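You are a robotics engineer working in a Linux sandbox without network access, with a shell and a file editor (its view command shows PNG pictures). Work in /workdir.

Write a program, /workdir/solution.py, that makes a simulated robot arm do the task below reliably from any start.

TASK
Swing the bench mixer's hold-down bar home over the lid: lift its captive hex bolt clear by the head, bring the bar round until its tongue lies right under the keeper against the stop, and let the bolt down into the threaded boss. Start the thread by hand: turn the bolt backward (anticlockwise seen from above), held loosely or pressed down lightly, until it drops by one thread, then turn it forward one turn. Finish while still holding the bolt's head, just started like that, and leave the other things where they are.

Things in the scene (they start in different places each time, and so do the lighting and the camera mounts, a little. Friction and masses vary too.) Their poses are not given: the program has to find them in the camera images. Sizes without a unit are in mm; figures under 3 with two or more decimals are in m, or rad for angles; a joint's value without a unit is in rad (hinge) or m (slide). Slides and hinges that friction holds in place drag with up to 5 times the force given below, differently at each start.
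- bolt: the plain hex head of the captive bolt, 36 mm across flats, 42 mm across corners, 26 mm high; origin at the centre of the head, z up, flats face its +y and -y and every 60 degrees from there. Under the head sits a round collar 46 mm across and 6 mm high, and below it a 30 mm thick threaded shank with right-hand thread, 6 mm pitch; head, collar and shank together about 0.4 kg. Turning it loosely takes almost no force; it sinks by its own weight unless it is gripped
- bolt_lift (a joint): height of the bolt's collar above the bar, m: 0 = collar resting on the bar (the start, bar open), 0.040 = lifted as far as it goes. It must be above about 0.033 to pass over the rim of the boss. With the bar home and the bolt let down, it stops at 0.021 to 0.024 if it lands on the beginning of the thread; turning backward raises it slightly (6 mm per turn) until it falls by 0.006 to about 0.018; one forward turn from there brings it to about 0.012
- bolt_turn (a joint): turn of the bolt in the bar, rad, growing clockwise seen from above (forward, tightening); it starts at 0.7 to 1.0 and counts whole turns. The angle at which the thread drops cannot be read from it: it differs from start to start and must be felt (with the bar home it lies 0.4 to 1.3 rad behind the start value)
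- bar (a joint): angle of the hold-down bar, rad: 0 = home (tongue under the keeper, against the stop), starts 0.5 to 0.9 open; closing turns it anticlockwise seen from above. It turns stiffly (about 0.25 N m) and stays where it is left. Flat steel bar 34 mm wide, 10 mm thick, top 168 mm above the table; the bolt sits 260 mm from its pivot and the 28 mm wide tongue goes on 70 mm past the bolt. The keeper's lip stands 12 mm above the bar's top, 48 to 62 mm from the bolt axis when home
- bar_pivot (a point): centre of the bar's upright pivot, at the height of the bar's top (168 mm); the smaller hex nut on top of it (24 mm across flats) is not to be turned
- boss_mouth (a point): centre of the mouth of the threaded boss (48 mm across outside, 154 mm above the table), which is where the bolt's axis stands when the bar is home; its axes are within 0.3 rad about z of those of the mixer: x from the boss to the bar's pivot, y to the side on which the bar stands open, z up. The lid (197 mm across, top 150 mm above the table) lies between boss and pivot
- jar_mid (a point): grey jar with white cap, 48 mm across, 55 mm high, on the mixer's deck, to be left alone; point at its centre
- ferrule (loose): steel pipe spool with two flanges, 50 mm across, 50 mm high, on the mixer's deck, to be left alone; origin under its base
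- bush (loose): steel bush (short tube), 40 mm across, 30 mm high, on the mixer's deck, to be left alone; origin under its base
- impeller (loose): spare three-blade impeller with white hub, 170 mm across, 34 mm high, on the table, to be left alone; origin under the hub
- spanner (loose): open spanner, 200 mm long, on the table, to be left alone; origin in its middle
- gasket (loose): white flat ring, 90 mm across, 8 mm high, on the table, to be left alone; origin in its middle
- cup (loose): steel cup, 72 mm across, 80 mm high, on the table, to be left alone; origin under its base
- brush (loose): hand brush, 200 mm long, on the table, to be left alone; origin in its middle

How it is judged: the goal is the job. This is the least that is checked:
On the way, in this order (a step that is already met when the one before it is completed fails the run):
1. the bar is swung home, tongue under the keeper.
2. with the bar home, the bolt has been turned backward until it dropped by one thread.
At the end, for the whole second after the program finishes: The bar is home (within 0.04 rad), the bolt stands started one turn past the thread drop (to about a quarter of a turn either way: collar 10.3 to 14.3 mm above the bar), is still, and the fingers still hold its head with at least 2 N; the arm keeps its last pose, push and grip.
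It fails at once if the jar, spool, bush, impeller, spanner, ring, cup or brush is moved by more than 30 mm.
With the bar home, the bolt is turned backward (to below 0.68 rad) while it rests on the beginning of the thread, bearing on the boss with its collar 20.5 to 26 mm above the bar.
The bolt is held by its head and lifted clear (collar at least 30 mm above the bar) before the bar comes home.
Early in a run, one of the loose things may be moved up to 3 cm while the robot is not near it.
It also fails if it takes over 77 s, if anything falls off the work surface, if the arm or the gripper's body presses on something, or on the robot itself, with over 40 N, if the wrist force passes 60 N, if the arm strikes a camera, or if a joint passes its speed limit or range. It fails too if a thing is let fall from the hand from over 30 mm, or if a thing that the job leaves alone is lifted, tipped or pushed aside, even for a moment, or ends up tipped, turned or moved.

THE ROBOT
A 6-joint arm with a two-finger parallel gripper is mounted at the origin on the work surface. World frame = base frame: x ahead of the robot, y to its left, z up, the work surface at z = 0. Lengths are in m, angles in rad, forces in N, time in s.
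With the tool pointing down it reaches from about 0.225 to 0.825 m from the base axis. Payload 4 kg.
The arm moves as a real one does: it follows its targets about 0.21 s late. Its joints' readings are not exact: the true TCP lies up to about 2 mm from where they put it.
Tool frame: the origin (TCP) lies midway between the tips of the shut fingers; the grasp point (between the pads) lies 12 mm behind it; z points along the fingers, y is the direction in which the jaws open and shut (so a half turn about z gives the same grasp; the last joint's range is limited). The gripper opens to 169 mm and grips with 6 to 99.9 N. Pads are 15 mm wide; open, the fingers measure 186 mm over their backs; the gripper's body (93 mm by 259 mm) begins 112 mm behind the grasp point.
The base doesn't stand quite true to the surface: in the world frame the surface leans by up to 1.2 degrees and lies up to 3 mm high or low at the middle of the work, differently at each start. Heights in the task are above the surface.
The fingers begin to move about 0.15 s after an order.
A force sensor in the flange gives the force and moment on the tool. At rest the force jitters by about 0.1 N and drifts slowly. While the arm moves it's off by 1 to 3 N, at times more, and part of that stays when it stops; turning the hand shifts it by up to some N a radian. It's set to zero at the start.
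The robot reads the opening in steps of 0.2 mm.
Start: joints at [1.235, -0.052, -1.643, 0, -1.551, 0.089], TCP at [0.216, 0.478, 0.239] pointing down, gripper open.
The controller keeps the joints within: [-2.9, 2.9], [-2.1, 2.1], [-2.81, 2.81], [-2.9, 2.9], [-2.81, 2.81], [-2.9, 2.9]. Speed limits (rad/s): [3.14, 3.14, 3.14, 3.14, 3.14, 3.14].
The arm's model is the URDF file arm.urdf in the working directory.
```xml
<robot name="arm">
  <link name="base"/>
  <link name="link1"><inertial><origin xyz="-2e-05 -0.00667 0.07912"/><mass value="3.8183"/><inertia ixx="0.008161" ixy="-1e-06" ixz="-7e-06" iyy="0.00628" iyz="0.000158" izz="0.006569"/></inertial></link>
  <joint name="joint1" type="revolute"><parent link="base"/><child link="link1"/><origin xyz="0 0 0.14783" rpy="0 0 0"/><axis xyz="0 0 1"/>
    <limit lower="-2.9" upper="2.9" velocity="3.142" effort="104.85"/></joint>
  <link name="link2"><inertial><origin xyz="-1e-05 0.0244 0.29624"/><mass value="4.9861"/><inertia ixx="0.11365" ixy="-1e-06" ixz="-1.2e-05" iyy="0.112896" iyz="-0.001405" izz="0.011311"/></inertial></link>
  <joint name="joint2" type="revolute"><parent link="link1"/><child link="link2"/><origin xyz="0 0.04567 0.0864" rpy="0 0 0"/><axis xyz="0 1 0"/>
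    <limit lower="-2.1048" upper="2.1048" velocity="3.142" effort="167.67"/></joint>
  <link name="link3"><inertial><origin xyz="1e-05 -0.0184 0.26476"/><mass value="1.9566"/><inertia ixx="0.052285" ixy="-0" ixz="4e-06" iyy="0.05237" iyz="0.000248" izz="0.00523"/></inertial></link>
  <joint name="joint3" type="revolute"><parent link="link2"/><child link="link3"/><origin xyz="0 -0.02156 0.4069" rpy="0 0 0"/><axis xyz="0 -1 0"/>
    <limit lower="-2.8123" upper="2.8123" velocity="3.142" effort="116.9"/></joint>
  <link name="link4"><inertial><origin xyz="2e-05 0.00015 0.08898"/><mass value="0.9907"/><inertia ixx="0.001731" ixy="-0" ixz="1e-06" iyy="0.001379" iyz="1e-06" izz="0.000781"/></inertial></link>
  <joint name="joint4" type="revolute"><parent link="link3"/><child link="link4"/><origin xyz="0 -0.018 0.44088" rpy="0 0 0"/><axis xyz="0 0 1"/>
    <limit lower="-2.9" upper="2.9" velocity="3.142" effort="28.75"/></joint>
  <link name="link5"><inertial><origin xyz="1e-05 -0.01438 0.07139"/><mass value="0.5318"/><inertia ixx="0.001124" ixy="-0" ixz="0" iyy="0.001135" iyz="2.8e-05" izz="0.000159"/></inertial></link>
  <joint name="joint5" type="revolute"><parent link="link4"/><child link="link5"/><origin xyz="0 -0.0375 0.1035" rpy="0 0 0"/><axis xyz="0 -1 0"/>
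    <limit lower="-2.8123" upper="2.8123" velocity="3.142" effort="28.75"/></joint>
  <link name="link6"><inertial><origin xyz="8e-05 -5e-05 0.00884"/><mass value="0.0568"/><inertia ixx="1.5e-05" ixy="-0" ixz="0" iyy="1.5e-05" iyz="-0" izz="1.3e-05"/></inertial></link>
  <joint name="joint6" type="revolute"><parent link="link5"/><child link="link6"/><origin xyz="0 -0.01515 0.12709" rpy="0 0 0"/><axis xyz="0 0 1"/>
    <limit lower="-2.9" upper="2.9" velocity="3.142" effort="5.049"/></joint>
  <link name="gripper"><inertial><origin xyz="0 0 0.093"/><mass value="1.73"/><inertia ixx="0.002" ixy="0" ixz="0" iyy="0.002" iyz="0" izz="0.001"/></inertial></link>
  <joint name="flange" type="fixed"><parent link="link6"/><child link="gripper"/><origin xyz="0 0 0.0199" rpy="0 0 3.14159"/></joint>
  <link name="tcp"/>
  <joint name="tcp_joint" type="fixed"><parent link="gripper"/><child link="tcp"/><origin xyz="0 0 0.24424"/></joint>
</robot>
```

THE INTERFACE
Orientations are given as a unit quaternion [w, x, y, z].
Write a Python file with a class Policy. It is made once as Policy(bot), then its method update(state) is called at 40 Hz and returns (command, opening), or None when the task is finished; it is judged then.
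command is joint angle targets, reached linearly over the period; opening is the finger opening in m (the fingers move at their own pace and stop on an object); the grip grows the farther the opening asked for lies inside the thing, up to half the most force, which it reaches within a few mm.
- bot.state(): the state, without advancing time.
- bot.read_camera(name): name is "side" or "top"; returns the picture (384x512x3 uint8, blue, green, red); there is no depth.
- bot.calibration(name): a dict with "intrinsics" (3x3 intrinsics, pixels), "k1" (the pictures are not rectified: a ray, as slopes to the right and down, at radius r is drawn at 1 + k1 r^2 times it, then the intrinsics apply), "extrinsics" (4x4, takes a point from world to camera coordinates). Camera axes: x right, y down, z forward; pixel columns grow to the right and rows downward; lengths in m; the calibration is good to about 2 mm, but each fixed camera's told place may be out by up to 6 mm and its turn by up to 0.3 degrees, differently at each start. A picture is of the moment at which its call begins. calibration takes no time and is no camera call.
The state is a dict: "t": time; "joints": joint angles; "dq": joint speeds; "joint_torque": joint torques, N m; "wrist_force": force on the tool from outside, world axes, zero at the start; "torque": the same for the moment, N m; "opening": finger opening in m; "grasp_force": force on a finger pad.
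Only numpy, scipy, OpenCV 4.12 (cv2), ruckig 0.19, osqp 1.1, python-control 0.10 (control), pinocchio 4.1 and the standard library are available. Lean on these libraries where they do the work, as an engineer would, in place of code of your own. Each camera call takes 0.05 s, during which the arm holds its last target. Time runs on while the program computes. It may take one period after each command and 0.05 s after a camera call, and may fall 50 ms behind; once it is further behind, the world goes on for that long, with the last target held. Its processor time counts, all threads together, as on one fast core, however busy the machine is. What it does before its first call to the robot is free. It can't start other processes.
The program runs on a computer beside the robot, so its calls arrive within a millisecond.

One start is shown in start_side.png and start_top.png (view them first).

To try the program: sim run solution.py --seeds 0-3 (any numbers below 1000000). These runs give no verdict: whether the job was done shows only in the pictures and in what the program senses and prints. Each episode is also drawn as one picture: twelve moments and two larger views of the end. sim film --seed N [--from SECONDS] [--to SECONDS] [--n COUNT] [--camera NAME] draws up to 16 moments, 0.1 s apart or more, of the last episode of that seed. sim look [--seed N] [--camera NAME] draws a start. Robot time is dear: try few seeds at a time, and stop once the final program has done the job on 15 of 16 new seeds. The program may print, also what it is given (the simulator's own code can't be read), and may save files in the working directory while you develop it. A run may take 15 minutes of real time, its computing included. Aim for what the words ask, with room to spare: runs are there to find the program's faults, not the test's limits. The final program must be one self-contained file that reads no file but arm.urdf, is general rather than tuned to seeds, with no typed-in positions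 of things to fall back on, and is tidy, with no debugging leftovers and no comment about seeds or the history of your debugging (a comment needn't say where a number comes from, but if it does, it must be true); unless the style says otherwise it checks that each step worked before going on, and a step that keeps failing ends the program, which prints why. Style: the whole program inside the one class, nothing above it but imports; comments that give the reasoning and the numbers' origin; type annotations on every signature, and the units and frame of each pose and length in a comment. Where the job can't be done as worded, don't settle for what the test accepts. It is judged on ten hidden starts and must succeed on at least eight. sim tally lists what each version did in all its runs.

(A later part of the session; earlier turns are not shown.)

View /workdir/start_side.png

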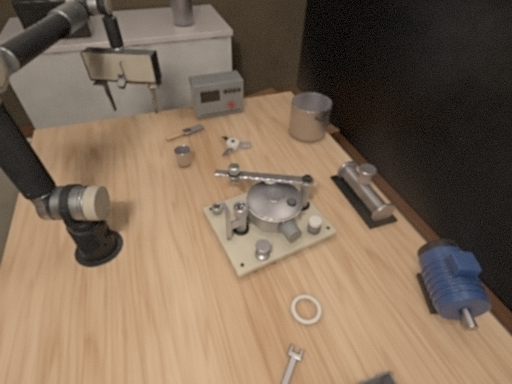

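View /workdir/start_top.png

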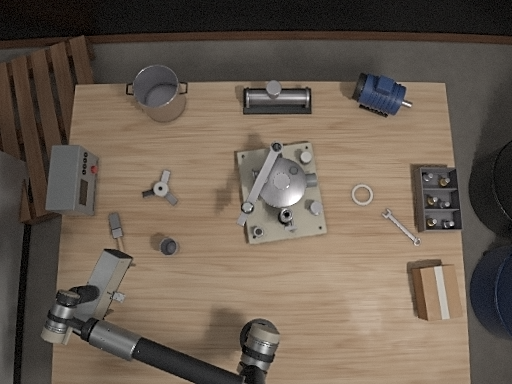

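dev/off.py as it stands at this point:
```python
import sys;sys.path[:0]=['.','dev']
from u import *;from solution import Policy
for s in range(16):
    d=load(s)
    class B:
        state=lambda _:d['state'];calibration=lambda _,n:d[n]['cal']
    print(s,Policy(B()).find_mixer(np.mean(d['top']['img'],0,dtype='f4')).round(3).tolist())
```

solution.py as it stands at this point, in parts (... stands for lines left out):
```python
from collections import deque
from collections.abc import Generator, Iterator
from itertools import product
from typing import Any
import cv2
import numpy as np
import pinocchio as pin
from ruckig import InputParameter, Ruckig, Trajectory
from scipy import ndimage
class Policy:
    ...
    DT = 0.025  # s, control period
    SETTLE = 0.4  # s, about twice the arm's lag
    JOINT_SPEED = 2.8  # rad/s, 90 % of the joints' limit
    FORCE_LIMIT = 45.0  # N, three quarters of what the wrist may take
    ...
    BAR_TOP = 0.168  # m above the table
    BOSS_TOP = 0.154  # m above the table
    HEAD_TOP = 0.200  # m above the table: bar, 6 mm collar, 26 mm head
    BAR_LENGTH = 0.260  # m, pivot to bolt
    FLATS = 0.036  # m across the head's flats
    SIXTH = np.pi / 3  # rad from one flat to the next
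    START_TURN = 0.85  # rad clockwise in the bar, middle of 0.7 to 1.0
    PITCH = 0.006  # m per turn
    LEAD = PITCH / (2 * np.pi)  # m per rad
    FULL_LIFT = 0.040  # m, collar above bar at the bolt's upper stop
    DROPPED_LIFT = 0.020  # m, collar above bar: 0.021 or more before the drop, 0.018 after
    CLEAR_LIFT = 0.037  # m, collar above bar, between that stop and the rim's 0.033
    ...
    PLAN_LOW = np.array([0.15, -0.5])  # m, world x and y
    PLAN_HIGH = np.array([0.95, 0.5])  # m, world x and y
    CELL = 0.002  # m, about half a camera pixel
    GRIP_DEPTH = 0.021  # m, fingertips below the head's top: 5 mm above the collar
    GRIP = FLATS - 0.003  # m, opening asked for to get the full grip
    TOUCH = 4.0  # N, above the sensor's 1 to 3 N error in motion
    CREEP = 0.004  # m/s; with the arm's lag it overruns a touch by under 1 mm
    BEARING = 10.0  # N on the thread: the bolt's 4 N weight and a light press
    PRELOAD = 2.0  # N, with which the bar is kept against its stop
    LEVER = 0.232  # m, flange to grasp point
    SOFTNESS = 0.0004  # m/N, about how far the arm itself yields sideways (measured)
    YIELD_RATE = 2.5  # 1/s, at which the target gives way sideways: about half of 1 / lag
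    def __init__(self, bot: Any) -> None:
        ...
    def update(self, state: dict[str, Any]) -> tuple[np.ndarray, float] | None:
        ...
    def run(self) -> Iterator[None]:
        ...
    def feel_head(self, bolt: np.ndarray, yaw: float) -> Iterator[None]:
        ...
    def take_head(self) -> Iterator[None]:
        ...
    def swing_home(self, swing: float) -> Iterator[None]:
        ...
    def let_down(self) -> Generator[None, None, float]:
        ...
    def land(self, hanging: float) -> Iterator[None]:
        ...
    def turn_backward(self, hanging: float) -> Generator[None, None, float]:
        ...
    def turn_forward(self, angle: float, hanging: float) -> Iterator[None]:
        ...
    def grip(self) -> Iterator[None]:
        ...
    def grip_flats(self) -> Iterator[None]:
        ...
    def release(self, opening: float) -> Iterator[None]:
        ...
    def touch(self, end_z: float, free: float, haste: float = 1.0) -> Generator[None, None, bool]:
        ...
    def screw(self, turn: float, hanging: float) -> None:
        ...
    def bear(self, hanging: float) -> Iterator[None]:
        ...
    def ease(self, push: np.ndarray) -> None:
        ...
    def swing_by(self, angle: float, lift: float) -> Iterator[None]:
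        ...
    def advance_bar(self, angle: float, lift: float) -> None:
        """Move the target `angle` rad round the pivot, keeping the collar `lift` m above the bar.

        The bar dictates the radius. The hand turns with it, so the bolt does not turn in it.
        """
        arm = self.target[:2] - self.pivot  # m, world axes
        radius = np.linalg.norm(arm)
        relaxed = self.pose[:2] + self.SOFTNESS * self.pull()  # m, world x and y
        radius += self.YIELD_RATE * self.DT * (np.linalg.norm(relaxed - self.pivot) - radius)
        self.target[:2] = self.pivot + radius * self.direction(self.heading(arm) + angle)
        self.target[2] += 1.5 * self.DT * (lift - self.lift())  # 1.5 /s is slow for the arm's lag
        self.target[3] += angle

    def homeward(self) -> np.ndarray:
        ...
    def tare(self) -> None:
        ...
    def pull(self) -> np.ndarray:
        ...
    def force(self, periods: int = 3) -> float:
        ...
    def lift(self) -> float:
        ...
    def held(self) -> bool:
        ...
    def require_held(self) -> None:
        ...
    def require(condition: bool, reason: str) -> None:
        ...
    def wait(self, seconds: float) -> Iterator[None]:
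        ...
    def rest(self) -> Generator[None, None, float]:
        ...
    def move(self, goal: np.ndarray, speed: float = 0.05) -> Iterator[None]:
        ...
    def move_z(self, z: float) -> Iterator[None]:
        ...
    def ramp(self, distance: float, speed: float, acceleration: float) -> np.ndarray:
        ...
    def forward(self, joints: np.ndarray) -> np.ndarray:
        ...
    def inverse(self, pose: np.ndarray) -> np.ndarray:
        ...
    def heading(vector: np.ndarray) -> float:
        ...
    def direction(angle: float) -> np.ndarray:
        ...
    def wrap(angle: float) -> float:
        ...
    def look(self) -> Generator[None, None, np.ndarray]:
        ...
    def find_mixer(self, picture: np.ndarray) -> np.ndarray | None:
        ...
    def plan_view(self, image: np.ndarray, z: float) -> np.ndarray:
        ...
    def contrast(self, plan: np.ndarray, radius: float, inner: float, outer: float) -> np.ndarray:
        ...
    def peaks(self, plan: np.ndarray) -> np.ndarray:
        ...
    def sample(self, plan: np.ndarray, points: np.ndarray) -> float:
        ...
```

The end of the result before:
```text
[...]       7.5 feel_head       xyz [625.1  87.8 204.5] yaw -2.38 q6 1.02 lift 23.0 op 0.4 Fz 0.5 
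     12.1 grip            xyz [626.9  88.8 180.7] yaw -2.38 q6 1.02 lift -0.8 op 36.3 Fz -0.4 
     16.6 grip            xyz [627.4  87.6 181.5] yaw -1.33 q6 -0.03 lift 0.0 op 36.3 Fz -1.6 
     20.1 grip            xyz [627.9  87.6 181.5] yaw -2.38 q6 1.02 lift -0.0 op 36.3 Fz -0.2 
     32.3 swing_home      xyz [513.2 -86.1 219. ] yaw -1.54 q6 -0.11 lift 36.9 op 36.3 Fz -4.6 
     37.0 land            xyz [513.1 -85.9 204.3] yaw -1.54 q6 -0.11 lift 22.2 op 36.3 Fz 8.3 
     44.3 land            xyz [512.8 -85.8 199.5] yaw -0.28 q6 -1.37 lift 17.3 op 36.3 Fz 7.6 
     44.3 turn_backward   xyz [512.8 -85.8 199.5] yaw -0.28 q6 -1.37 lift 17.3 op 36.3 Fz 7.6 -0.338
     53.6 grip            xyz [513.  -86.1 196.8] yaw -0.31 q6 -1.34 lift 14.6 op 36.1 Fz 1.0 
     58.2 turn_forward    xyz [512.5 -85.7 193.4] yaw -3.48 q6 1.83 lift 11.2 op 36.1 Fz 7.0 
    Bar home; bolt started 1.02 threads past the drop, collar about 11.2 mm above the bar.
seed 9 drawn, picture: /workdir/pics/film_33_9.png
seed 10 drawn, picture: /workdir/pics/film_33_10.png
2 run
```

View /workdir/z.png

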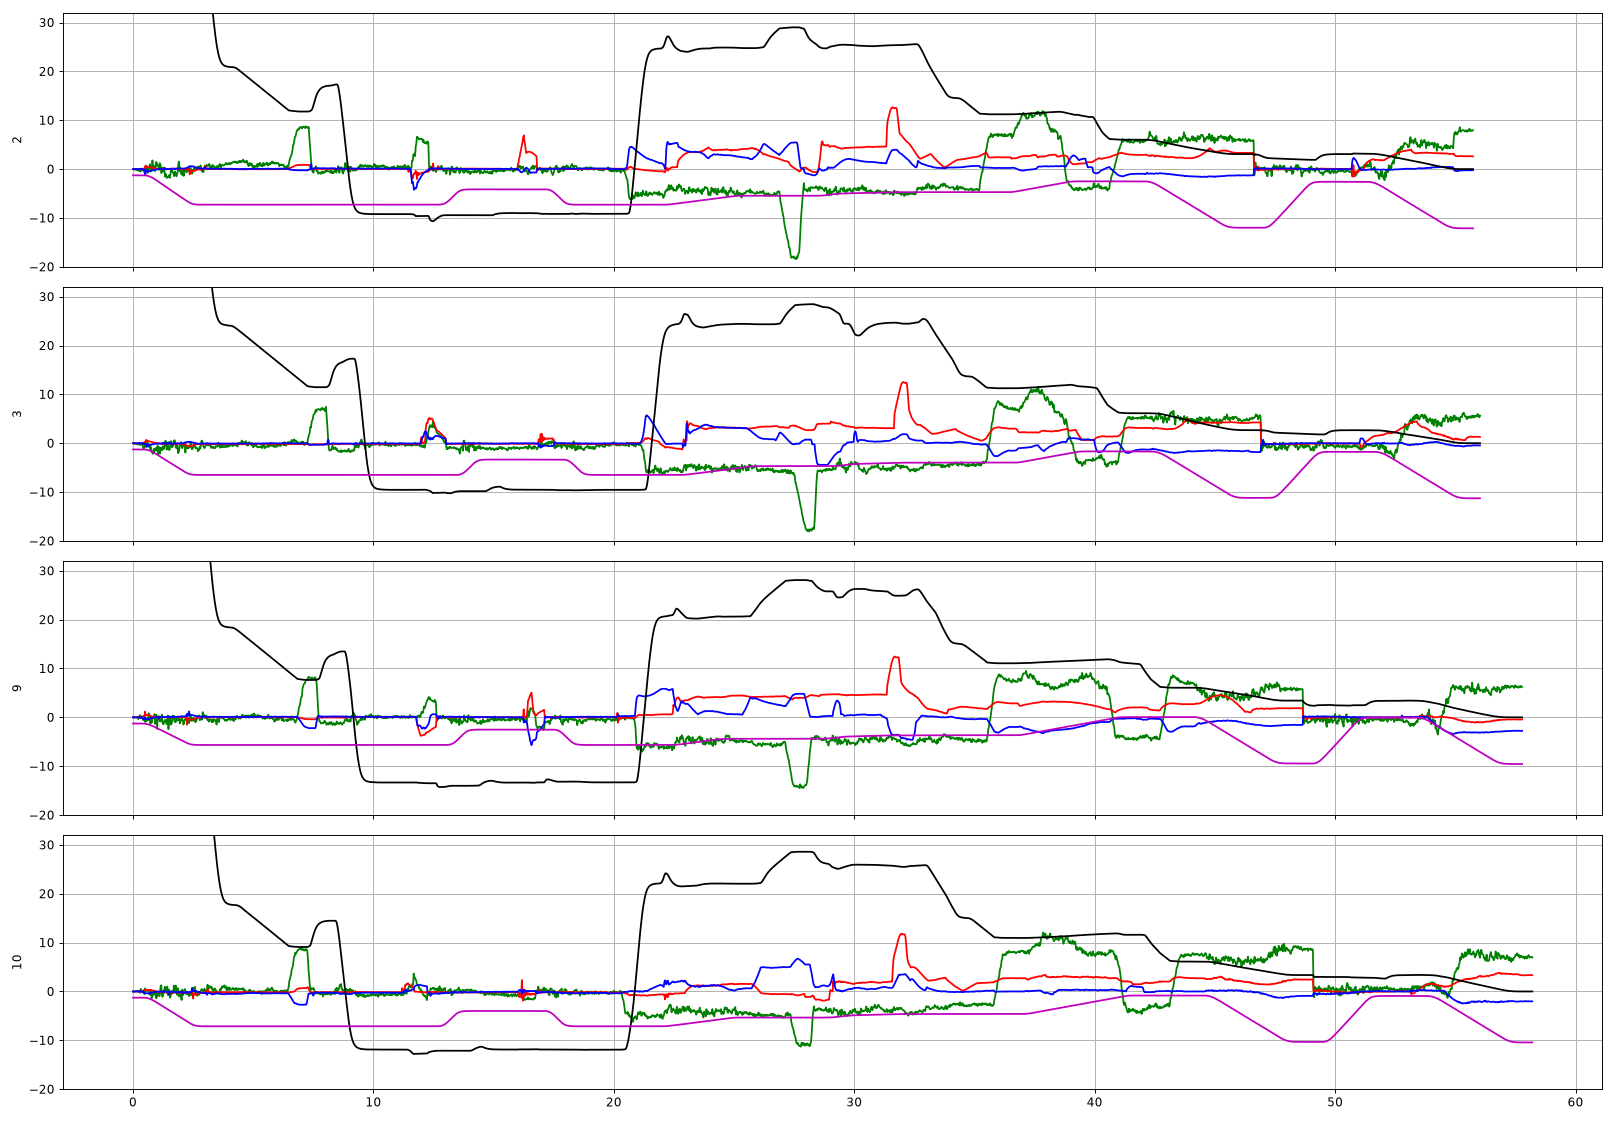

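```bash
cd /workdir; cat dev/edh.py - > dev/ed4.py <<'E'
rep('''        self.target[2] += 1.5 * self.DT * (lift - self.lift())  # 1.5 /s is slow for the arm's lag
''','''        # Trim the height at 1.5 /s, slow for the arm's lag, and by at most 1 mm downward:
        # too high only rubs the upper stop, too low would strike the boss's rim.
        trimmed = self.target[2] + 1.5 * self.DT * (lift - self.lift())  # m, world z
        self.target[2] = max(trimmed, self.rest_z + lift - 0.001)
''')
open('solution.py','w').write(s)
E
python3 dev/ed4.py; cat solution.py dev/wrap.py - > dev/fault.py <<'E'
def gf(s):
    yield from s.move(s.target+[0,0,0,-.3])
    yield from Base.grip_flats(s)
    yield from s.move(s.target+[0,0,0,.95]); yield from s.wait(.3)
Policy.grip_flats=gf
E
sim run dev/fault.py --seeds 4; sed -n 1,345p solution.py; awk 'length>100' solution.py
```

```text
seed 4: ran (70.55 s, 0.05 s of it while the program computed)
  peaks (forces smoothed over 0.04 s; joint_speed as a share of its limit): {'wrist_N': 13.35, 'joint_speed': 0.57}
  printed:
    key 34f0ec
      0.2 look            xyz [214.1 478.3 237.2] yaw -0.42 q6 0.09 lift 237.2 op 169.2 Fz 0.1 [[0.76, -0.086], [0.506, -0.032], [0.616, 0.13]]
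      7.2 feel_head       xyz [615.  129.8 205. ] yaw -2.36 q6 1.07 lift 22.9 op 0.4 Fz 0.2 
     11.8 grip            xyz [616.6 132.4 181.2] yaw -2.36 q6 1.07 lift -0.9 op 35.9 Fz -1.8 
     16.3 grip            xyz [617.4 129.3 182.2] yaw -1.31 q6 0.02 lift 0.1 op 35.9 Fz -1.3 
     20.5 grip            xyz [619.2 129.8 182.1] yaw -2.65 q6 1.37 lift -0.0 op 39.2 Fz -0.3 
     23.2 grip            xyz [619.2 129.8 182.1] yaw -2.83 q6 1.54 lift 0.0 op 40.2 Fz -0.1 
     26.1 grip            xyz [619.2 129.8 182.1] yaw -2.48 q6 1.19 lift 0.0 op 36.9 Fz -0.2 
     39.2 swing_home      xyz [512.6 -30.8 221.4] yaw -0.75 q6 -0.79 lift 37.1 op 36.9 Fz -4.6 
     45.1 land            xyz [512.5 -30.7 201.8] yaw -0.75 q6 -0.79 lift 17.6 op 36.9 Fz 7.4 
     50.3 land            xyz [512.6 -30.6 207.1] yaw -1.60 q6 0.06 lift 22.8 op 36.9 Fz 7.1 
     55.4 land            xyz [512.5 -30.7 201.7] yaw -0.88 q6 -0.66 lift 17.4 op 36.9 Fz 7.7 
     55.4 turn_backward   xyz [512.5 -30.7 201.7] yaw -0.88 q6 -0.66 lift 17.4 op 36.9 Fz 7.7 -0.943
     64.6 grip            xyz [512.9 -30.6 198.7] yaw -0.91 q6 -0.63 lift 14.4 op 36.9 Fz 1.0 
     69.2 turn_forward    xyz [512.5 -30.7 195.6] yaw -4.08 q6 2.54 lift 11.3 op 36.9 Fz 5.9 
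    Bar home; bolt started 1.02 threads past the drop, collar about 11.3 mm above the bar.
seed 4 drawn, picture: /workdir/pics/film_34_4.png
1 run
from collections import deque
from collections.abc import Generator, Iterator
from itertools import product
from typing import Any

import cv2
import numpy as np
import pinocchio as pin
from ruckig import InputParameter, Ruckig, Trajectory
from scipy import ndimage


class Policy:
    """Swing the mixer's hold-down bar home and start its captive bolt.

    The top camera finds pivot, boss and bolt, but its calibration may put them
    13 mm out (6 mm, plus 0.3 degrees at 1.4 m), so all that is finer is felt.
    Heights are felt with the vertical wrist force. The sideways force reading
    shifts too much as the hand turns, so sideways loads are taken from the wrist
    moment. Under load the arm stays several mm off its target; where the bolt is
    is therefore always taken from the joint readings, never from the target.

    Units are m, rad, N and s. Points are in the world frame, and angles run
    anticlockwise seen from above, from world x. A "pose" is [x, y, z, yaw] of
    the TCP, tool pointing down, yaw being the direction in which the jaws open.
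    The steps are generators that yield once per control period; a step that
    fails raises RuntimeError, which ends the program with the reason printed.
    """

    DT = 0.025  # s, control period
    SETTLE = 0.4  # s, about twice the arm's lag
    JOINT_SPEED = 2.8  # rad/s, 90 % of the joints' limit
    FORCE_LIMIT = 45.0  # N, three quarters of what the wrist may take

    # The mixer, from the task's description.
    BAR_TOP = 0.168  # m above the table
    BOSS_TOP = 0.154  # m above the table
    HEAD_TOP = 0.200  # m above the table: bar, 6 mm collar, 26 mm head
    BAR_LENGTH = 0.260  # m, pivot to bolt
    FLATS = 0.036  # m across the head's flats
    SIXTH = np.pi / 3  # rad from one flat to the next
    START_TURN = 0.85  # rad clockwise in the bar, middle of 0.7 to 1.0
    PITCH = 0.006  # m per turn
    LEAD = PITCH / (2 * np.pi)  # m per rad
    FULL_LIFT = 0.040  # m, collar above bar at the bolt's upper stop
    DROPPED_LIFT = 0.020  # m, collar above bar: 0.021 or more before the drop, 0.018 after
    CLEAR_LIFT = 0.037  # m, collar above bar, between that stop and the rim's 0.033

    # The plan view into which the top picture is redrawn: the table ahead.
    PLAN_LOW = np.array([0.15, -0.5])  # m, world x and y
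    PLAN_HIGH = np.array([0.95, 0.5])  # m, world x and y
    CELL = 0.002  # m, about half a camera pixel

    GRIP_DEPTH = 0.021  # m, fingertips below the head's top: 5 mm above the collar
    GRIP = FLATS - 0.003  # m, opening asked for to get the full grip
    TOUCH = 4.0  # N, above the sensor's 1 to 3 N error in motion
    CREEP = 0.004  # m/s; with the arm's lag it overruns a touch by under 1 mm
    BEARING = 10.0  # N on the thread: the bolt's 4 N weight and a light press
    PRELOAD = 2.0  # N, with which the bar is kept against its stop
    LEVER = 0.232  # m, flange to grasp point
    SOFTNESS = 0.0004  # m/N, about how far the arm itself yields sideways (measured)
    YIELD_RATE = 2.5  # 1/s, at which the target gives way sideways: about half of 1 / lag

    def __init__(self, bot: Any) -> None:
        cv2.setNumThreads(1)
        self.model = pin.buildModelFromUrdf("arm.urdf")
        self.data = self.model.createData()
        self.tcp = self.model.getFrameId("tcp")
        self.bot = bot
        self.state = bot.state()
        self.joints = np.array(self.state["joints"])  # rad, last target
        self.pose = self.forward(self.joints)  # world pose, as read
        self.target = self.pose.copy()  # world pose, as ordered
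        self.opening = float(self.state["opening"])  # m, as ordered
        self.forces: deque[float] = deque(maxlen=6)  # N, world z, the latest readings
        self.tares: list[tuple[float, complex]] = []  # yaw (rad), idle moment (N m, world x + iy)
        self.bias = np.zeros(2, complex)  # N m: parts fixed in the world and in the hand
        self.tare()
        self.pivot = np.zeros(2)  # m, world x and y; set once it has been seen
        self.rest_z = 0.0  # m, world z of the TCP when the held collar is on the bar
        self.at_stop = False  # whether the bar is being held against its stop
        self.steps = self.run()

    def update(self, state: dict[str, Any]) -> tuple[np.ndarray, float] | None:
        """Advance the job by one period; gives joint targets (rad) and opening (m)."""
        self.state = state
        self.pose = self.forward(np.asarray(state["joints"]))
        self.pose[3] = self.target[3] + self.wrap(self.pose[3] - self.target[3])
        self.forces.append(float(state["wrist_force"][2]))
        try:
            load = np.linalg.norm([*self.pull(), self.force()])  # N
            self.require(load < self.FORCE_LIMIT, "the wrist force is too high")
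            next(self.steps)
            if self.at_stop and self.held():
                self.ease(self.PRELOAD * self.homeward())
            self.joints = self.inverse(self.target)
        except StopIteration:
            return None
        except RuntimeError as error:
            print(f"Gave up at {state['t']:.1f} s: {error}.")
            return None
        return self.joints, self.opening

    # ------------------------------------------------------------------ the job

    def run(self) -> Iterator[None]:
        """The whole job, step by step."""
        pivot, boss, bolt = yield from self.look()  # m, world x and y
        # Flats face the bolt's y, which is the bar's y turned by START_TURN. Two
        # flats further clockwise the jaws stand nearly across the bar, and the
        # last joint will be near the middle of its range with the bar home.
        yaw = self.heading(pivot - bolt) + np.pi / 2 - self.START_TURN - 2 * self.SIXTH
        yield from self.feel_head(bolt, yaw)
        yield from self.take_head()
        # The camera's error is nearly the same at the pivot as at the bolt.
        self.pivot = pivot + self.pose[:2] - bolt
        swing = self.wrap(self.heading(boss - pivot) - self.heading(bolt - pivot))
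        yield from self.swing_home(swing)
        home = self.pose[:2].copy()  # m, world x and y
        hanging = yield from self.let_down()
        drop_yaw = yield from self.turn_backward(hanging)
        dropped = self.lift()  # m
        yield from self.turn_forward(2 * np.pi + self.target[3] - drop_yaw, hanging)

        self.require_held()
        # 5 mm is half of the 0.04 rad allowed to the bar.
        self.require(np.linalg.norm(self.pose[:2] - home) < 0.005, "the bar has left its stop")
        turns = (dropped - self.lift()) / self.PITCH
        self.require(abs(turns - 1) < 0.25, f"one turn took the bolt in by {turns:.2f} threads")
        print(f"Bar home; bolt started {turns:.2f} threads past the drop, "
              f"collar about {1000 * self.lift():.1f} mm above the bar.")

    def feel_head(self, bolt: np.ndarray, yaw: float) -> Iterator[None]:
        """Learn the head's height by touching it with shut fingers (bolt: m, world x, y)."""
        # The table's lean and offset may put the head 7 mm off its nominal height,
        # and the joint readings 2 mm more.
        doubt = 0.011  # m
        self.opening = 0.0
        yield from self.move(np.r_[bolt, self.HEAD_TOP + 0.04, yaw], speed=0.3)
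        yield from self.move_z(self.HEAD_TOP + doubt)
        free = yield from self.rest()
        found = yield from self.touch(self.HEAD_TOP - doubt, free)
        self.require(found, "the bolt's head is not where the camera saw it")
        self.rest_z = self.pose[2] - self.GRIP_DEPTH
        yield from self.move_z(self.pose[2] + 0.006)

    def take_head(self) -> Iterator[None]:
        """Grip the head with the tool's axis on the bolt's, so that it turns true.

        A grip centres the hand along the jaws only. Two trial grips, a sixth of
        a turn apart, give two lines, and the bolt's axis is where they cross.
        """
        wide = 0.075  # m: 42 mm across corners and the camera's error either side
        yaw = self.target[3]
        yield from self.release(wide)
        yield from self.move_z(self.rest_z)
        yield from self.grip()
        first = self.pose[:2].copy()  # m, world x and y
        yield from self.release(wide)
        yield from self.move(np.r_[first, self.rest_z, yaw + self.SIXTH])
        yield from self.grip()
        along, jaws = self.direction(yaw + np.pi / 2), self.direction(yaw + self.SIXTH)
        axis = first + along * ((self.pose[:2] - first) @ jaws) / (along @ jaws)
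        yield from self.release(0.058)
        yield from self.move(np.r_[axis, self.rest_z, yaw])
        yield from self.grip_flats()

    def swing_home(self, swing: float) -> Iterator[None]:
        """Lift the bolt and bring the bar to its stop, about `swing` rad away."""
        # The table's lean can change the bar's height by 5 mm along the arc, and
        # only 7 mm lie between the boss's rim and the bolt's upper stop. So go well
        # below that stop at first, and feel for it shortly before the boss.
        before_boss = 0.22  # rad: radii of boss and shank (39 mm), camera's error, 5 mm
        before_stop = 0.06  # rad: the camera's error, and a little more
        self.rest_z = self.pose[2]
        yield from self.move_z(self.rest_z + 0.034)
        yield from self.wait(self.SETTLE)
        yield from self.swing_by(swing - before_boss, 0.034)

        hanging = yield from self.rest()
        found = yield from self.touch(self.rest_z + self.FULL_LIFT + 0.008, hanging)
        self.require(found, "the bolt did not come up to its stop")
        self.require_held()
        # The bar will go on rising or falling to the boss as it has done so far.
        self.rest_z += (self.lift() - self.FULL_LIFT) * swing / (swing - before_boss)
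        yield from self.move_z(self.rest_z + self.CLEAR_LIFT)
        yield from self.wait(self.SETTLE)
        yield from self.swing_by(before_boss - before_stop, self.CLEAR_LIFT)

        # Go on at 12 mm/s until the bar resists with twice its greatest drag (5 N).
        # That this is truly home shows when the bolt goes into the boss.
        step = 0.012 * self.DT / self.BAR_LENGTH  # rad per period
        beyond = -before_stop  # rad past where the camera saw home
        while -self.pull() @ self.homeward() < 10.0:
            self.require(beyond < 0.12, "the bar met no stop")
            self.advance_bar(step, self.CLEAR_LIFT)
            beyond += step
            yield
        yield from self.move(np.r_[self.pose[:2], self.target[2:]])
        self.at_stop = True

    def let_down(self) -> Generator[None, None, float]:
        """Set the bolt on its thread; gives the force read while it hung free (N, world z)."""
        # The rim would stop the collar at 33 mm, the thread's beginning at 21 to
        # 24 mm; past the drop it would sink to 18 mm.
        inside = self.rest_z + 0.028  # m, world z
        hanging = yield from self.rest()
        on_rim = yield from self.touch(inside, hanging, haste=2.0)
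        self.require(not on_rim, "the bolt landed on the boss's rim, so the bar is not home")
        for attempt in range(2):
            if attempt:
                # Taking hold has turned the bolt back past the drop: undo that in the air.
                yield from self.move_z(inside)
                yield from self.wait(self.SETTLE)
                yield from self.move(self.target - [0.0, 0.0, 0.0, self.START_TURN])
            hanging = yield from self.rest()
            yield from self.land(hanging)
            if self.lift() > self.DROPPED_LIFT:
                return hanging
        raise RuntimeError("the bolt keeps missing the beginning of the thread")

    def land(self, hanging: float) -> Iterator[None]:
        """Lower the bolt until it bears on the thread (`hanging`: N, world z)."""
        found = yield from self.touch(self.rest_z + 0.014, hanging)
        self.require(found, "the bolt found no thread to rest on")
        yield from self.bear(hanging)

    def turn_backward(self, hanging: float) -> Generator[None, None, float]:
        """Turn back, pressing lightly, until the bolt drops; gives the yaw there (rad, world).

        When the thread's end passes, the bolt hangs in the fingers again and the
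        force falls by BEARING. The hand then stops turning and follows it down.
        """
        speed = 0.3  # rad/s; the hand then overruns the drop by only about 0.2 rad
        limit = self.target[3] + 2.0  # rad: 1.3 at most, unless taking hold turned the bolt
        for _ in range(4):  # a dip of the force reading may look like the drop
            while self.target[3] < limit:
                self.screw(speed * self.DT, hanging)
                yield
                if self.force() - hanging < 0.3 * self.BEARING:
                    break
            yaw = self.pose[3]
            yield from self.land(hanging)
            if self.lift() < self.DROPPED_LIFT:
                return yaw
        raise RuntimeError("the bolt did not drop when turned backward")

    def turn_forward(self, angle: float, hanging: float) -> Iterator[None]:
        """Screw the bolt in by `angle` rad, in two strokes: the wrist has less than a turn."""
        for stroke in range(2):
            if stroke:
                # The thread carries the bolt meanwhile. At 56 mm the fingers clear
                # the head's corners by 7 mm and the keeper by over 10 mm.
                place = self.pose[:3].copy()  # m, world
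                self.target[:3] = place
                yield from self.release(0.056)
                yield from self.move(np.r_[place, self.target[3] + np.pi])
                yield from self.grip()
                self.rest_z += self.pose[2] - place[2]
            for step in self.ramp(angle / 2, 1.0, 2.0):
                self.screw(-step, hanging)
                # A well started thread takes almost no torque.
                self.require(abs(self.state["torque"][2]) < 1.5, "the thread binds")
                yield
            yield from self.bear(hanging)

    # --------------------------------------------------------------- handwork

    def grip(self) -> Iterator[None]:
        """Shut the fingers slowly and let the head pull the hand to its middle."""
        yield from self.rest()
        self.tare()
        speed = 0.02  # m/s, slow enough for the hand to give way with under 10 N
        for _ in range(round(((self.opening - self.GRIP) / speed + self.SETTLE) / self.DT)):
            self.opening = max(self.GRIP, self.opening - speed * self.DT)
            if not self.at_stop and np.linalg.norm(self.pull()) > 0.5:  # N: a finger touches
                self.ease(np.zeros(2))
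            yield
        self.require_held()

    def grip_flats(self) -> Iterator[None]:
        """Grip the head squarely: friction can lock it askew, and the opening shows how far."""
        yield from self.grip()
        skew = (self.state["opening"] - self.FLATS) / 0.018  # rad; about 18 mm wider per rad
        for turn in (-skew, 2 * skew):  # to which side is not known
            if self.state["opening"] < self.FLATS + 0.002:
                return
            yield from self.release(0.052)
            yield from self.move(self.target + [0.0, 0.0, 0.0, turn])
            yield from self.grip()

    def release(self, opening: float) -> Iterator[None]:
        """Open the fingers to `opening` (m), at once, as the freed hand may spring a few mm."""
        self.opening = opening
        for _ in range(round(2.0 / self.DT)):
            yield
            if abs(self.state["opening"] - opening) < 0.001:
                return
        raise RuntimeError("the fingers did not open")

    def touch(self, end_z: float, free: float, haste: float = 1.0) -> Generator[None, None, bool]:
        """Creep towards `end_z` (m, world); tell whether something stopped the hand.

        `free` is the force read without contact (N, world z). `haste` multiplies
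        the speed and the force that counts as a touch.
        """
        sign = np.sign(end_z - self.pose[2])
        while sign * (end_z - self.pose[2]) > 0:
            self.require(abs(self.target[2] - self.pose[2]) < 0.02, "the arm does not follow")
            self.target[2] += sign * haste * self.CREEP * self.DT
            yield
            if sign * (free - self.force()) > haste * self.TOUCH:
                # A true touch grows as the arm catches up; a jolt of the sensor passes.
                yield from self.wait(0.2)
                if sign * (free - self.force()) > haste * self.TOUCH:
                    return True
        return False

    def screw(self, turn: float, hanging: float) -> None:
        """Turn the target by `turn` rad (backward is positive), riding on the thread.

        The height follows the pitch, trimmed to keep BEARING on the thread.
        """
        gain = 0.0003  # m/s per N: calm with the lag and the arm's 6 to 12 N/mm (measured)
        excess = self.force() - hanging - self.BEARING  # N
        self.target[2] += turn * self.LEAD + gain * excess * self.DT
        self.target[3] += turn

    def bear(self, hanging: float) -> Iterator[None]:
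        """Let the force on the thread settle at BEARING (`hanging`: N, world z)."""
        for _ in range(round(2 * self.SETTLE / self.DT)):
            self.screw(0.0, hanging)
            yield

    def ease(self, push: np.ndarray) -> None:
        """Give way sideways until the hand only pushes with `push` (N, world x and y)."""
        relaxed = self.pose[:2] + self.SOFTNESS * (self.pull() + push)  # m, world x and y
        self.target[:2] += self.YIELD_RATE * self.DT * (relaxed - self.target[:2])

    def swing_by(self, angle: float, lift: float) -> Iterator[None]:
        """Close the bar by `angle` rad, with the collar `lift` m above it."""
        for step in self.ramp(angle, 0.22, 0.5):
            self.advance_bar(step, lift)
            # 20 N is four times the bar's greatest drag.
            self.require(-self.pull() @ self.homeward() < 20.0, "the bar is blocked on its way")
```

```bash
cd /workdir; cat dev/edh.py - > dev/ed5.py <<'E'
rep("""its target; where the bolt is
    is therefore always taken from""","""its target, so the bolt's
    place is always taken from""")
rep("between that stop and the rim's 0.033","between the rim's 0.033 and FULL_LIFT")
rep('''"""Learn the head's height by touching it with shut fingers (bolt: m, world x, y)."""''','''"""Learn the head's height by touching it with shut fingers.

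        `bolt` is in m, world x and y; `yaw` is the jaws' direction in rad, world.
        """''')
rep('''follows it down.
''','''follows it down.
        `hanging` is the force read while the bolt hangs free (N, world z).
''')
rep('''the wrist has less than a turn."""''','''the wrist has less than a turn.

        `hanging` is the force read while the bolt hangs free (N, world z).
        """''')
rep("first + along * ((self.pose[:2] - first) @ jaws) / (along @ jaws)","first + along * ((self.pose[:2] - first) @ jaws) / (along @ jaws)  # m, world")
rep("yield from self.release(0.058)","yield from self.release(0.058)  # m: 8 mm clear of the corners")
rep("yield from self.release(0.052)","yield from self.release(0.052)  # m: 5 mm clear of the corners")
rep("""        self.rest_z = self.pose[2]
        yield from self.move_z(self.rest_z + 0.034)""","""        low_lift = 0.034  # m, collar above bar
        self.rest_z = self.pose[2]
        yield from self.move_z(self.rest_z + low_lift)""")
rep("before_boss, 0.034)","before_boss, low_lift)")
rep("self.rest_z += self.pose[2] - place[2]","self.rest_z += self.pose[2] - place[2]  # the new grip may sit higher or lower")
rep("takes almost no torque.","takes almost no torque, far below 1.5 N m.")
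open('solution.py','w').write(s)
E
python3 dev/ed5.py; python3 dev/off.py | tail -1; sim run solution.py --seeds 100-107
```

```text
15 [[0.744, -0.036], [0.494, 0.02], [0.586, 0.166]]
seed 100: ran (60.53 s, 0.06 s of it while the program computed)
  peaks (forces smoothed over 0.04 s; joint_speed as a share of its limit): {'wrist_N': 12.4, 'joint_speed': 0.57}
  printed:
    Bar home; bolt started 1.01 threads past the drop, collar about 11.4 mm above the bar.
seed 101: ran (57.55 s, 0.05 s of it while the program computed)
  peaks (forces smoothed over 0.04 s; joint_speed as a share of its limit): {'wrist_N': 13.46, 'joint_speed': 0.57}
  printed:
    Bar home; bolt started 1.03 threads past the drop, collar about 12.1 mm above the bar.
seed 102: ran (57.76 s, 0.06 s of it while the program computed)
  peaks (forces smoothed over 0.04 s; joint_speed as a share of its limit): {'wrist_N': 18.57, 'joint_speed': 0.57}
  printed:
    Bar home; bolt started 1.02 threads past the drop, collar about 11.5 mm above the bar.
seed 103: ran (60.0 s, 0.05 s of it while the program computed)
  peaks (forces smoothed over 0.04 s; joint_speed as a share of its limit): {'wrist_N': 12.54, 'joint_speed': 0.57}
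  printed:
    Bar home; bolt started 1.02 threads past the drop, collar about 12.0 mm above the bar.
seed 104: ran (57.13 s)
  peaks (forces smoothed over 0.04 s; joint_speed as a share of its limit): {'wrist_N': 12.24, 'joint_speed': 0.57}
  printed:
    Bar home; bolt started 1.01 threads past the drop, collar about 11.5 mm above the bar.
seed 105: ran (58.03 s, 0.06 s of it while the program computed)
  peaks (forces smoothed over 0.04 s; joint_speed as a share of its limit): {'wrist_N': 13.15, 'joint_speed': 0.57}
  printed:
    Bar home; bolt started 1.01 threads past the drop, collar about 11.5 mm above the bar.
seed 106: ran (56.93 s, 0.05 s of it while the program computed)
  peaks (forces smoothed over 0.04 s; joint_speed as a share of its limit): {'wrist_N': 13.67, 'joint_speed': 0.57}
  printed:
    Bar home; bolt started 1.02 threads past the drop, collar about 12.1 mm above the bar.
seed 107: ran (59.25 s)
  peaks (forces smoothed over 0.04 s; joint_speed as a share of its limit): {'wrist_N': 17.11, 'joint_speed': 0.57}
  printed:
    Bar home; bolt started 1.02 threads past the drop, collar about 11.4 mm above the bar.
seed 100 drawn, picture: /workdir/pics/film_42_100.png
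seed 101 drawn, picture: /workdir/pics/film_42_101.png
seed 102 drawn, picture: /workdir/pics/film_42_102.png
seed 103 drawn, picture: /workdir/pics/film_42_103.png
seed 104 drawn, picture: /workdir/pics/film_42_104.png
seed 105 drawn, picture: /workdir/pics/film_42_105.png
seed 106 drawn, picture: /workdir/pics/film_42_106.png
seed 107 drawn, picture: /workdir/pics/film_42_107.png
8 run
```

```bash
cd /workdir; sim run solution.py --seeds 108-115; sim tally; sim film --seed 113 --from 19 --to 62 --n 12 --camera side
```

View /workdir/pics/film_42_107.png

```text
seed 108: ran (56.63 s, 0.05 s of it while the program computed)
  peaks (forces smoothed over 0.04 s; joint_speed as a share of its limit): {'wrist_N': 16.14, 'joint_speed': 0.57}
  printed:
    Bar home; bolt started 1.02 threads past the drop, collar about 12.2 mm above the bar.
seed 109: ran (57.93 s, 0.05 s of it while the program computed)
  peaks (forces smoothed over 0.04 s; joint_speed as a share of its limit): {'wrist_N': 13.56, 'joint_speed': 0.57}
  printed:
    Bar home; bolt started 1.02 threads past the drop, collar about 11.9 mm above the bar.
seed 110: ran (58.08 s, 0.06 s of it while the program computed)
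  peaks (forces smoothed over 0.04 s; joint_speed as a share of its limit): {'wrist_N': 17.73, 'joint_speed': 0.57}
  printed:
    Bar home; bolt started 1.03 threads past the drop, collar about 12.2 mm above the bar.
seed 111: ran (58.33 s, 0.06 s of it while the program computed)
  peaks (forces smoothed over 0.04 s; joint_speed as a share of its limit): {'wrist_N': 12.7, 'joint_speed': 0.57}
  printed:
    Bar home; bolt started 1.01 threads past the drop, collar about 11.5 mm above the bar.
seed 112: ran (58.3 s)
  peaks (forces smoothed over 0.04 s; joint_speed as a share of its limit): {'wrist_N': 17.49, 'joint_speed': 0.57}
  printed:
    Bar home; bolt started 1.01 threads past the drop, collar about 12.0 mm above the bar.
seed 113: ran (55.73 s, 0.05 s of it while the program computed)
  peaks (forces smoothed over 0.04 s; joint_speed as a share of its limit): {'wrist_N': 18.58, 'joint_speed': 0.57}
  printed:
    Bar home; bolt started 1.02 threads past the drop, collar about 11.4 mm above the bar.
seed 114: ran (57.98 s, 0.05 s of it while the program computed)
  peaks (forces smoothed over 0.04 s; joint_speed as a share of its limit): {'wrist_N': 13.41, 'joint_speed': 0.57}
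  printed:
    Bar home; bolt started 1.02 threads past the drop, collar about 11.7 mm above the bar.
seed 115: ran (57.45 s, 0.05 s of it while the program computed)
  peaks (forces smoothed over 0.04 s; joint_speed as a share of its limit): {'wrist_N': 15.99, 'joint_speed': 0.57}
  printed:
    Bar home; bolt started 1.01 threads past the drop, collar about 11.4 mm above the bar.
seed 108 drawn, picture: /workdir/pics/film_50_108.png
seed 109 drawn, picture: /workdir/pics/film_50_109.png
seed 110 drawn, picture: /workdir/pics/film_50_110.png
seed 111 drawn, picture: /workdir/pics/film_50_111.png
seed 112 drawn, picture: /workdir/pics/film_50_112.png
seed 113 drawn, picture: /workdir/pics/film_50_113.png
seed 114 drawn, picture: /workdir/pics/film_50_114.png
seed 115 drawn, picture: /workdir/pics/film_50_115.png
8 run
version 1, dev/cap.py: 2 runs, on seeds 0-1; peak wrist force 0 N, highest fall 0 mm, largest shift of a thing to be left alone 0 mm
version 2, dev/cap.py: 14 runs, on seeds 2-15; peak wrist force 0 N, highest fall 0 mm, largest shift of a thing to be left alone 0 mm
version 3, dev/exp.py: 1 runs, on seeds 0; peak wrist force 31 N, highest fall 0 mm, largest shift of a thing to be left alone 0 mm
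version 4, dev/logged.py: 2 runs, on seeds 0-1; peak wrist force 0 N, highest fall 0 mm, largest shift of a thing to be left alone 0 mm
version 5, dev/logged.py: 2 runs, on seeds 0-1; peak wrist force 33 N, highest fall 0 mm, largest shift of a thing to be left alone 0 mm
version 6, dev/logged.py: 2 runs, on seeds 0-1; peak wrist force 8 N, highest fall 0 mm, largest shift of a thing to be left alone 0 mm
version 7, dev/logged.py: 2 runs, on seeds 0-1; peak wrist force 18 N, highest fall 0 mm, largest shift of a thing to be left alone 0 mm
version 8, dev/logged.py: 4 runs, on seeds 1-4; peak wrist force 15 N, highest fall 0 mm, largest shift of a thing to be left alone 0 mm
version 9, dev/logged.py: 4 runs, on seeds 2-3,9-10; peak wrist force 18 N, highest fall 0 mm, largest shift of a thing to be left alone 0 mm
version 10, dev/fault.py: 1 runs, on seeds 4; peak wrist force 13 N, highest fall 0 mm, largest shift of a thing to be left alone 0 mm
version 11, solution.py as it stands: 16 runs, on seeds 100-115; peak wrist force 19 N, highest fall 0 mm, largest shift of a thing to be left alone 0 mm
picture: /workdir/pics/part_0_113.png
```

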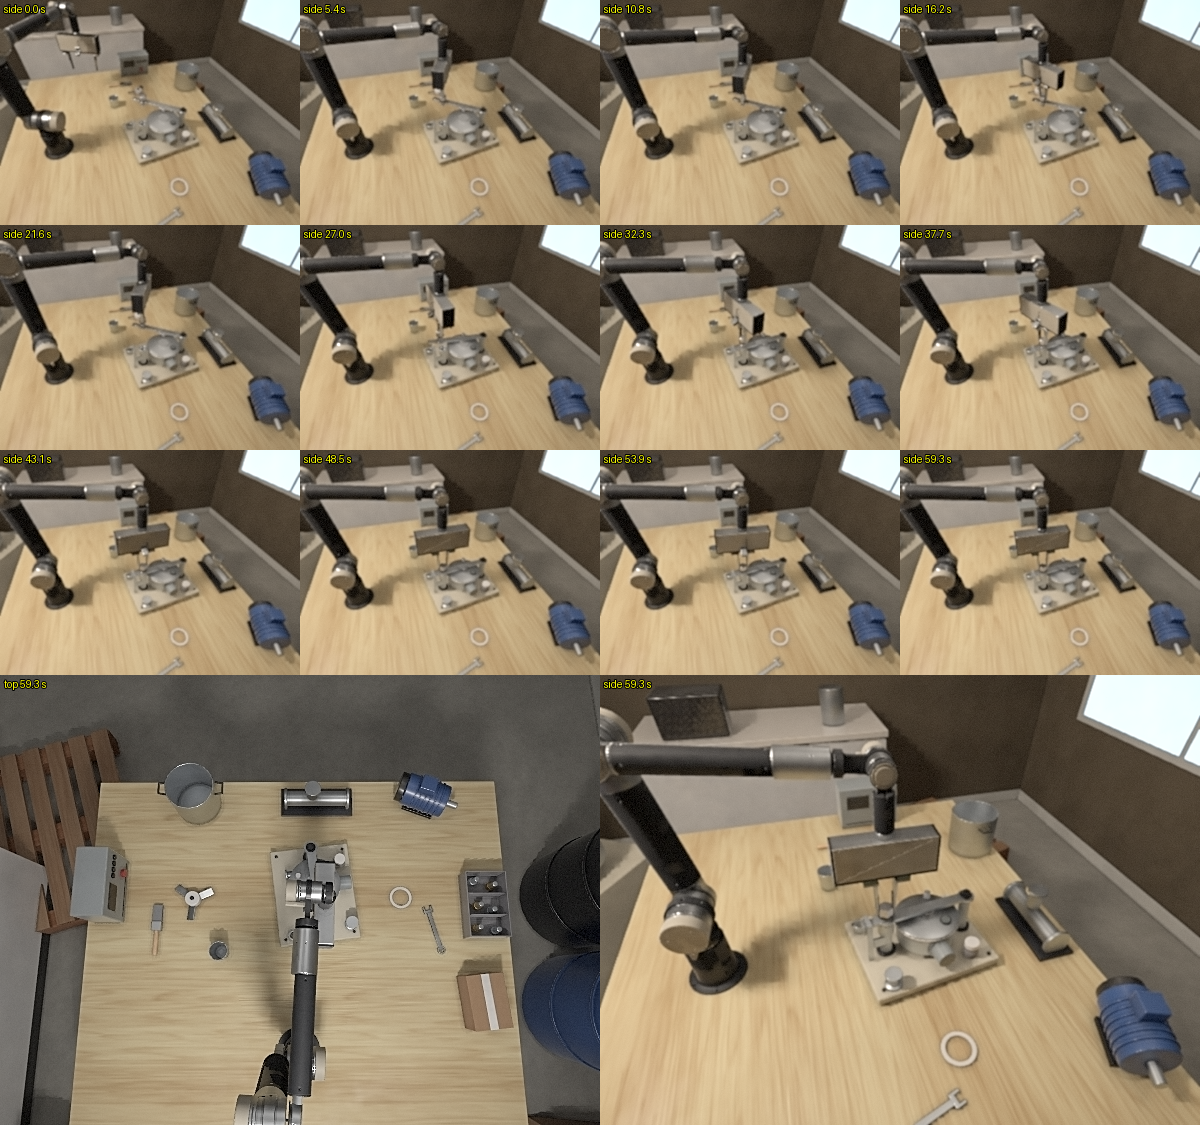

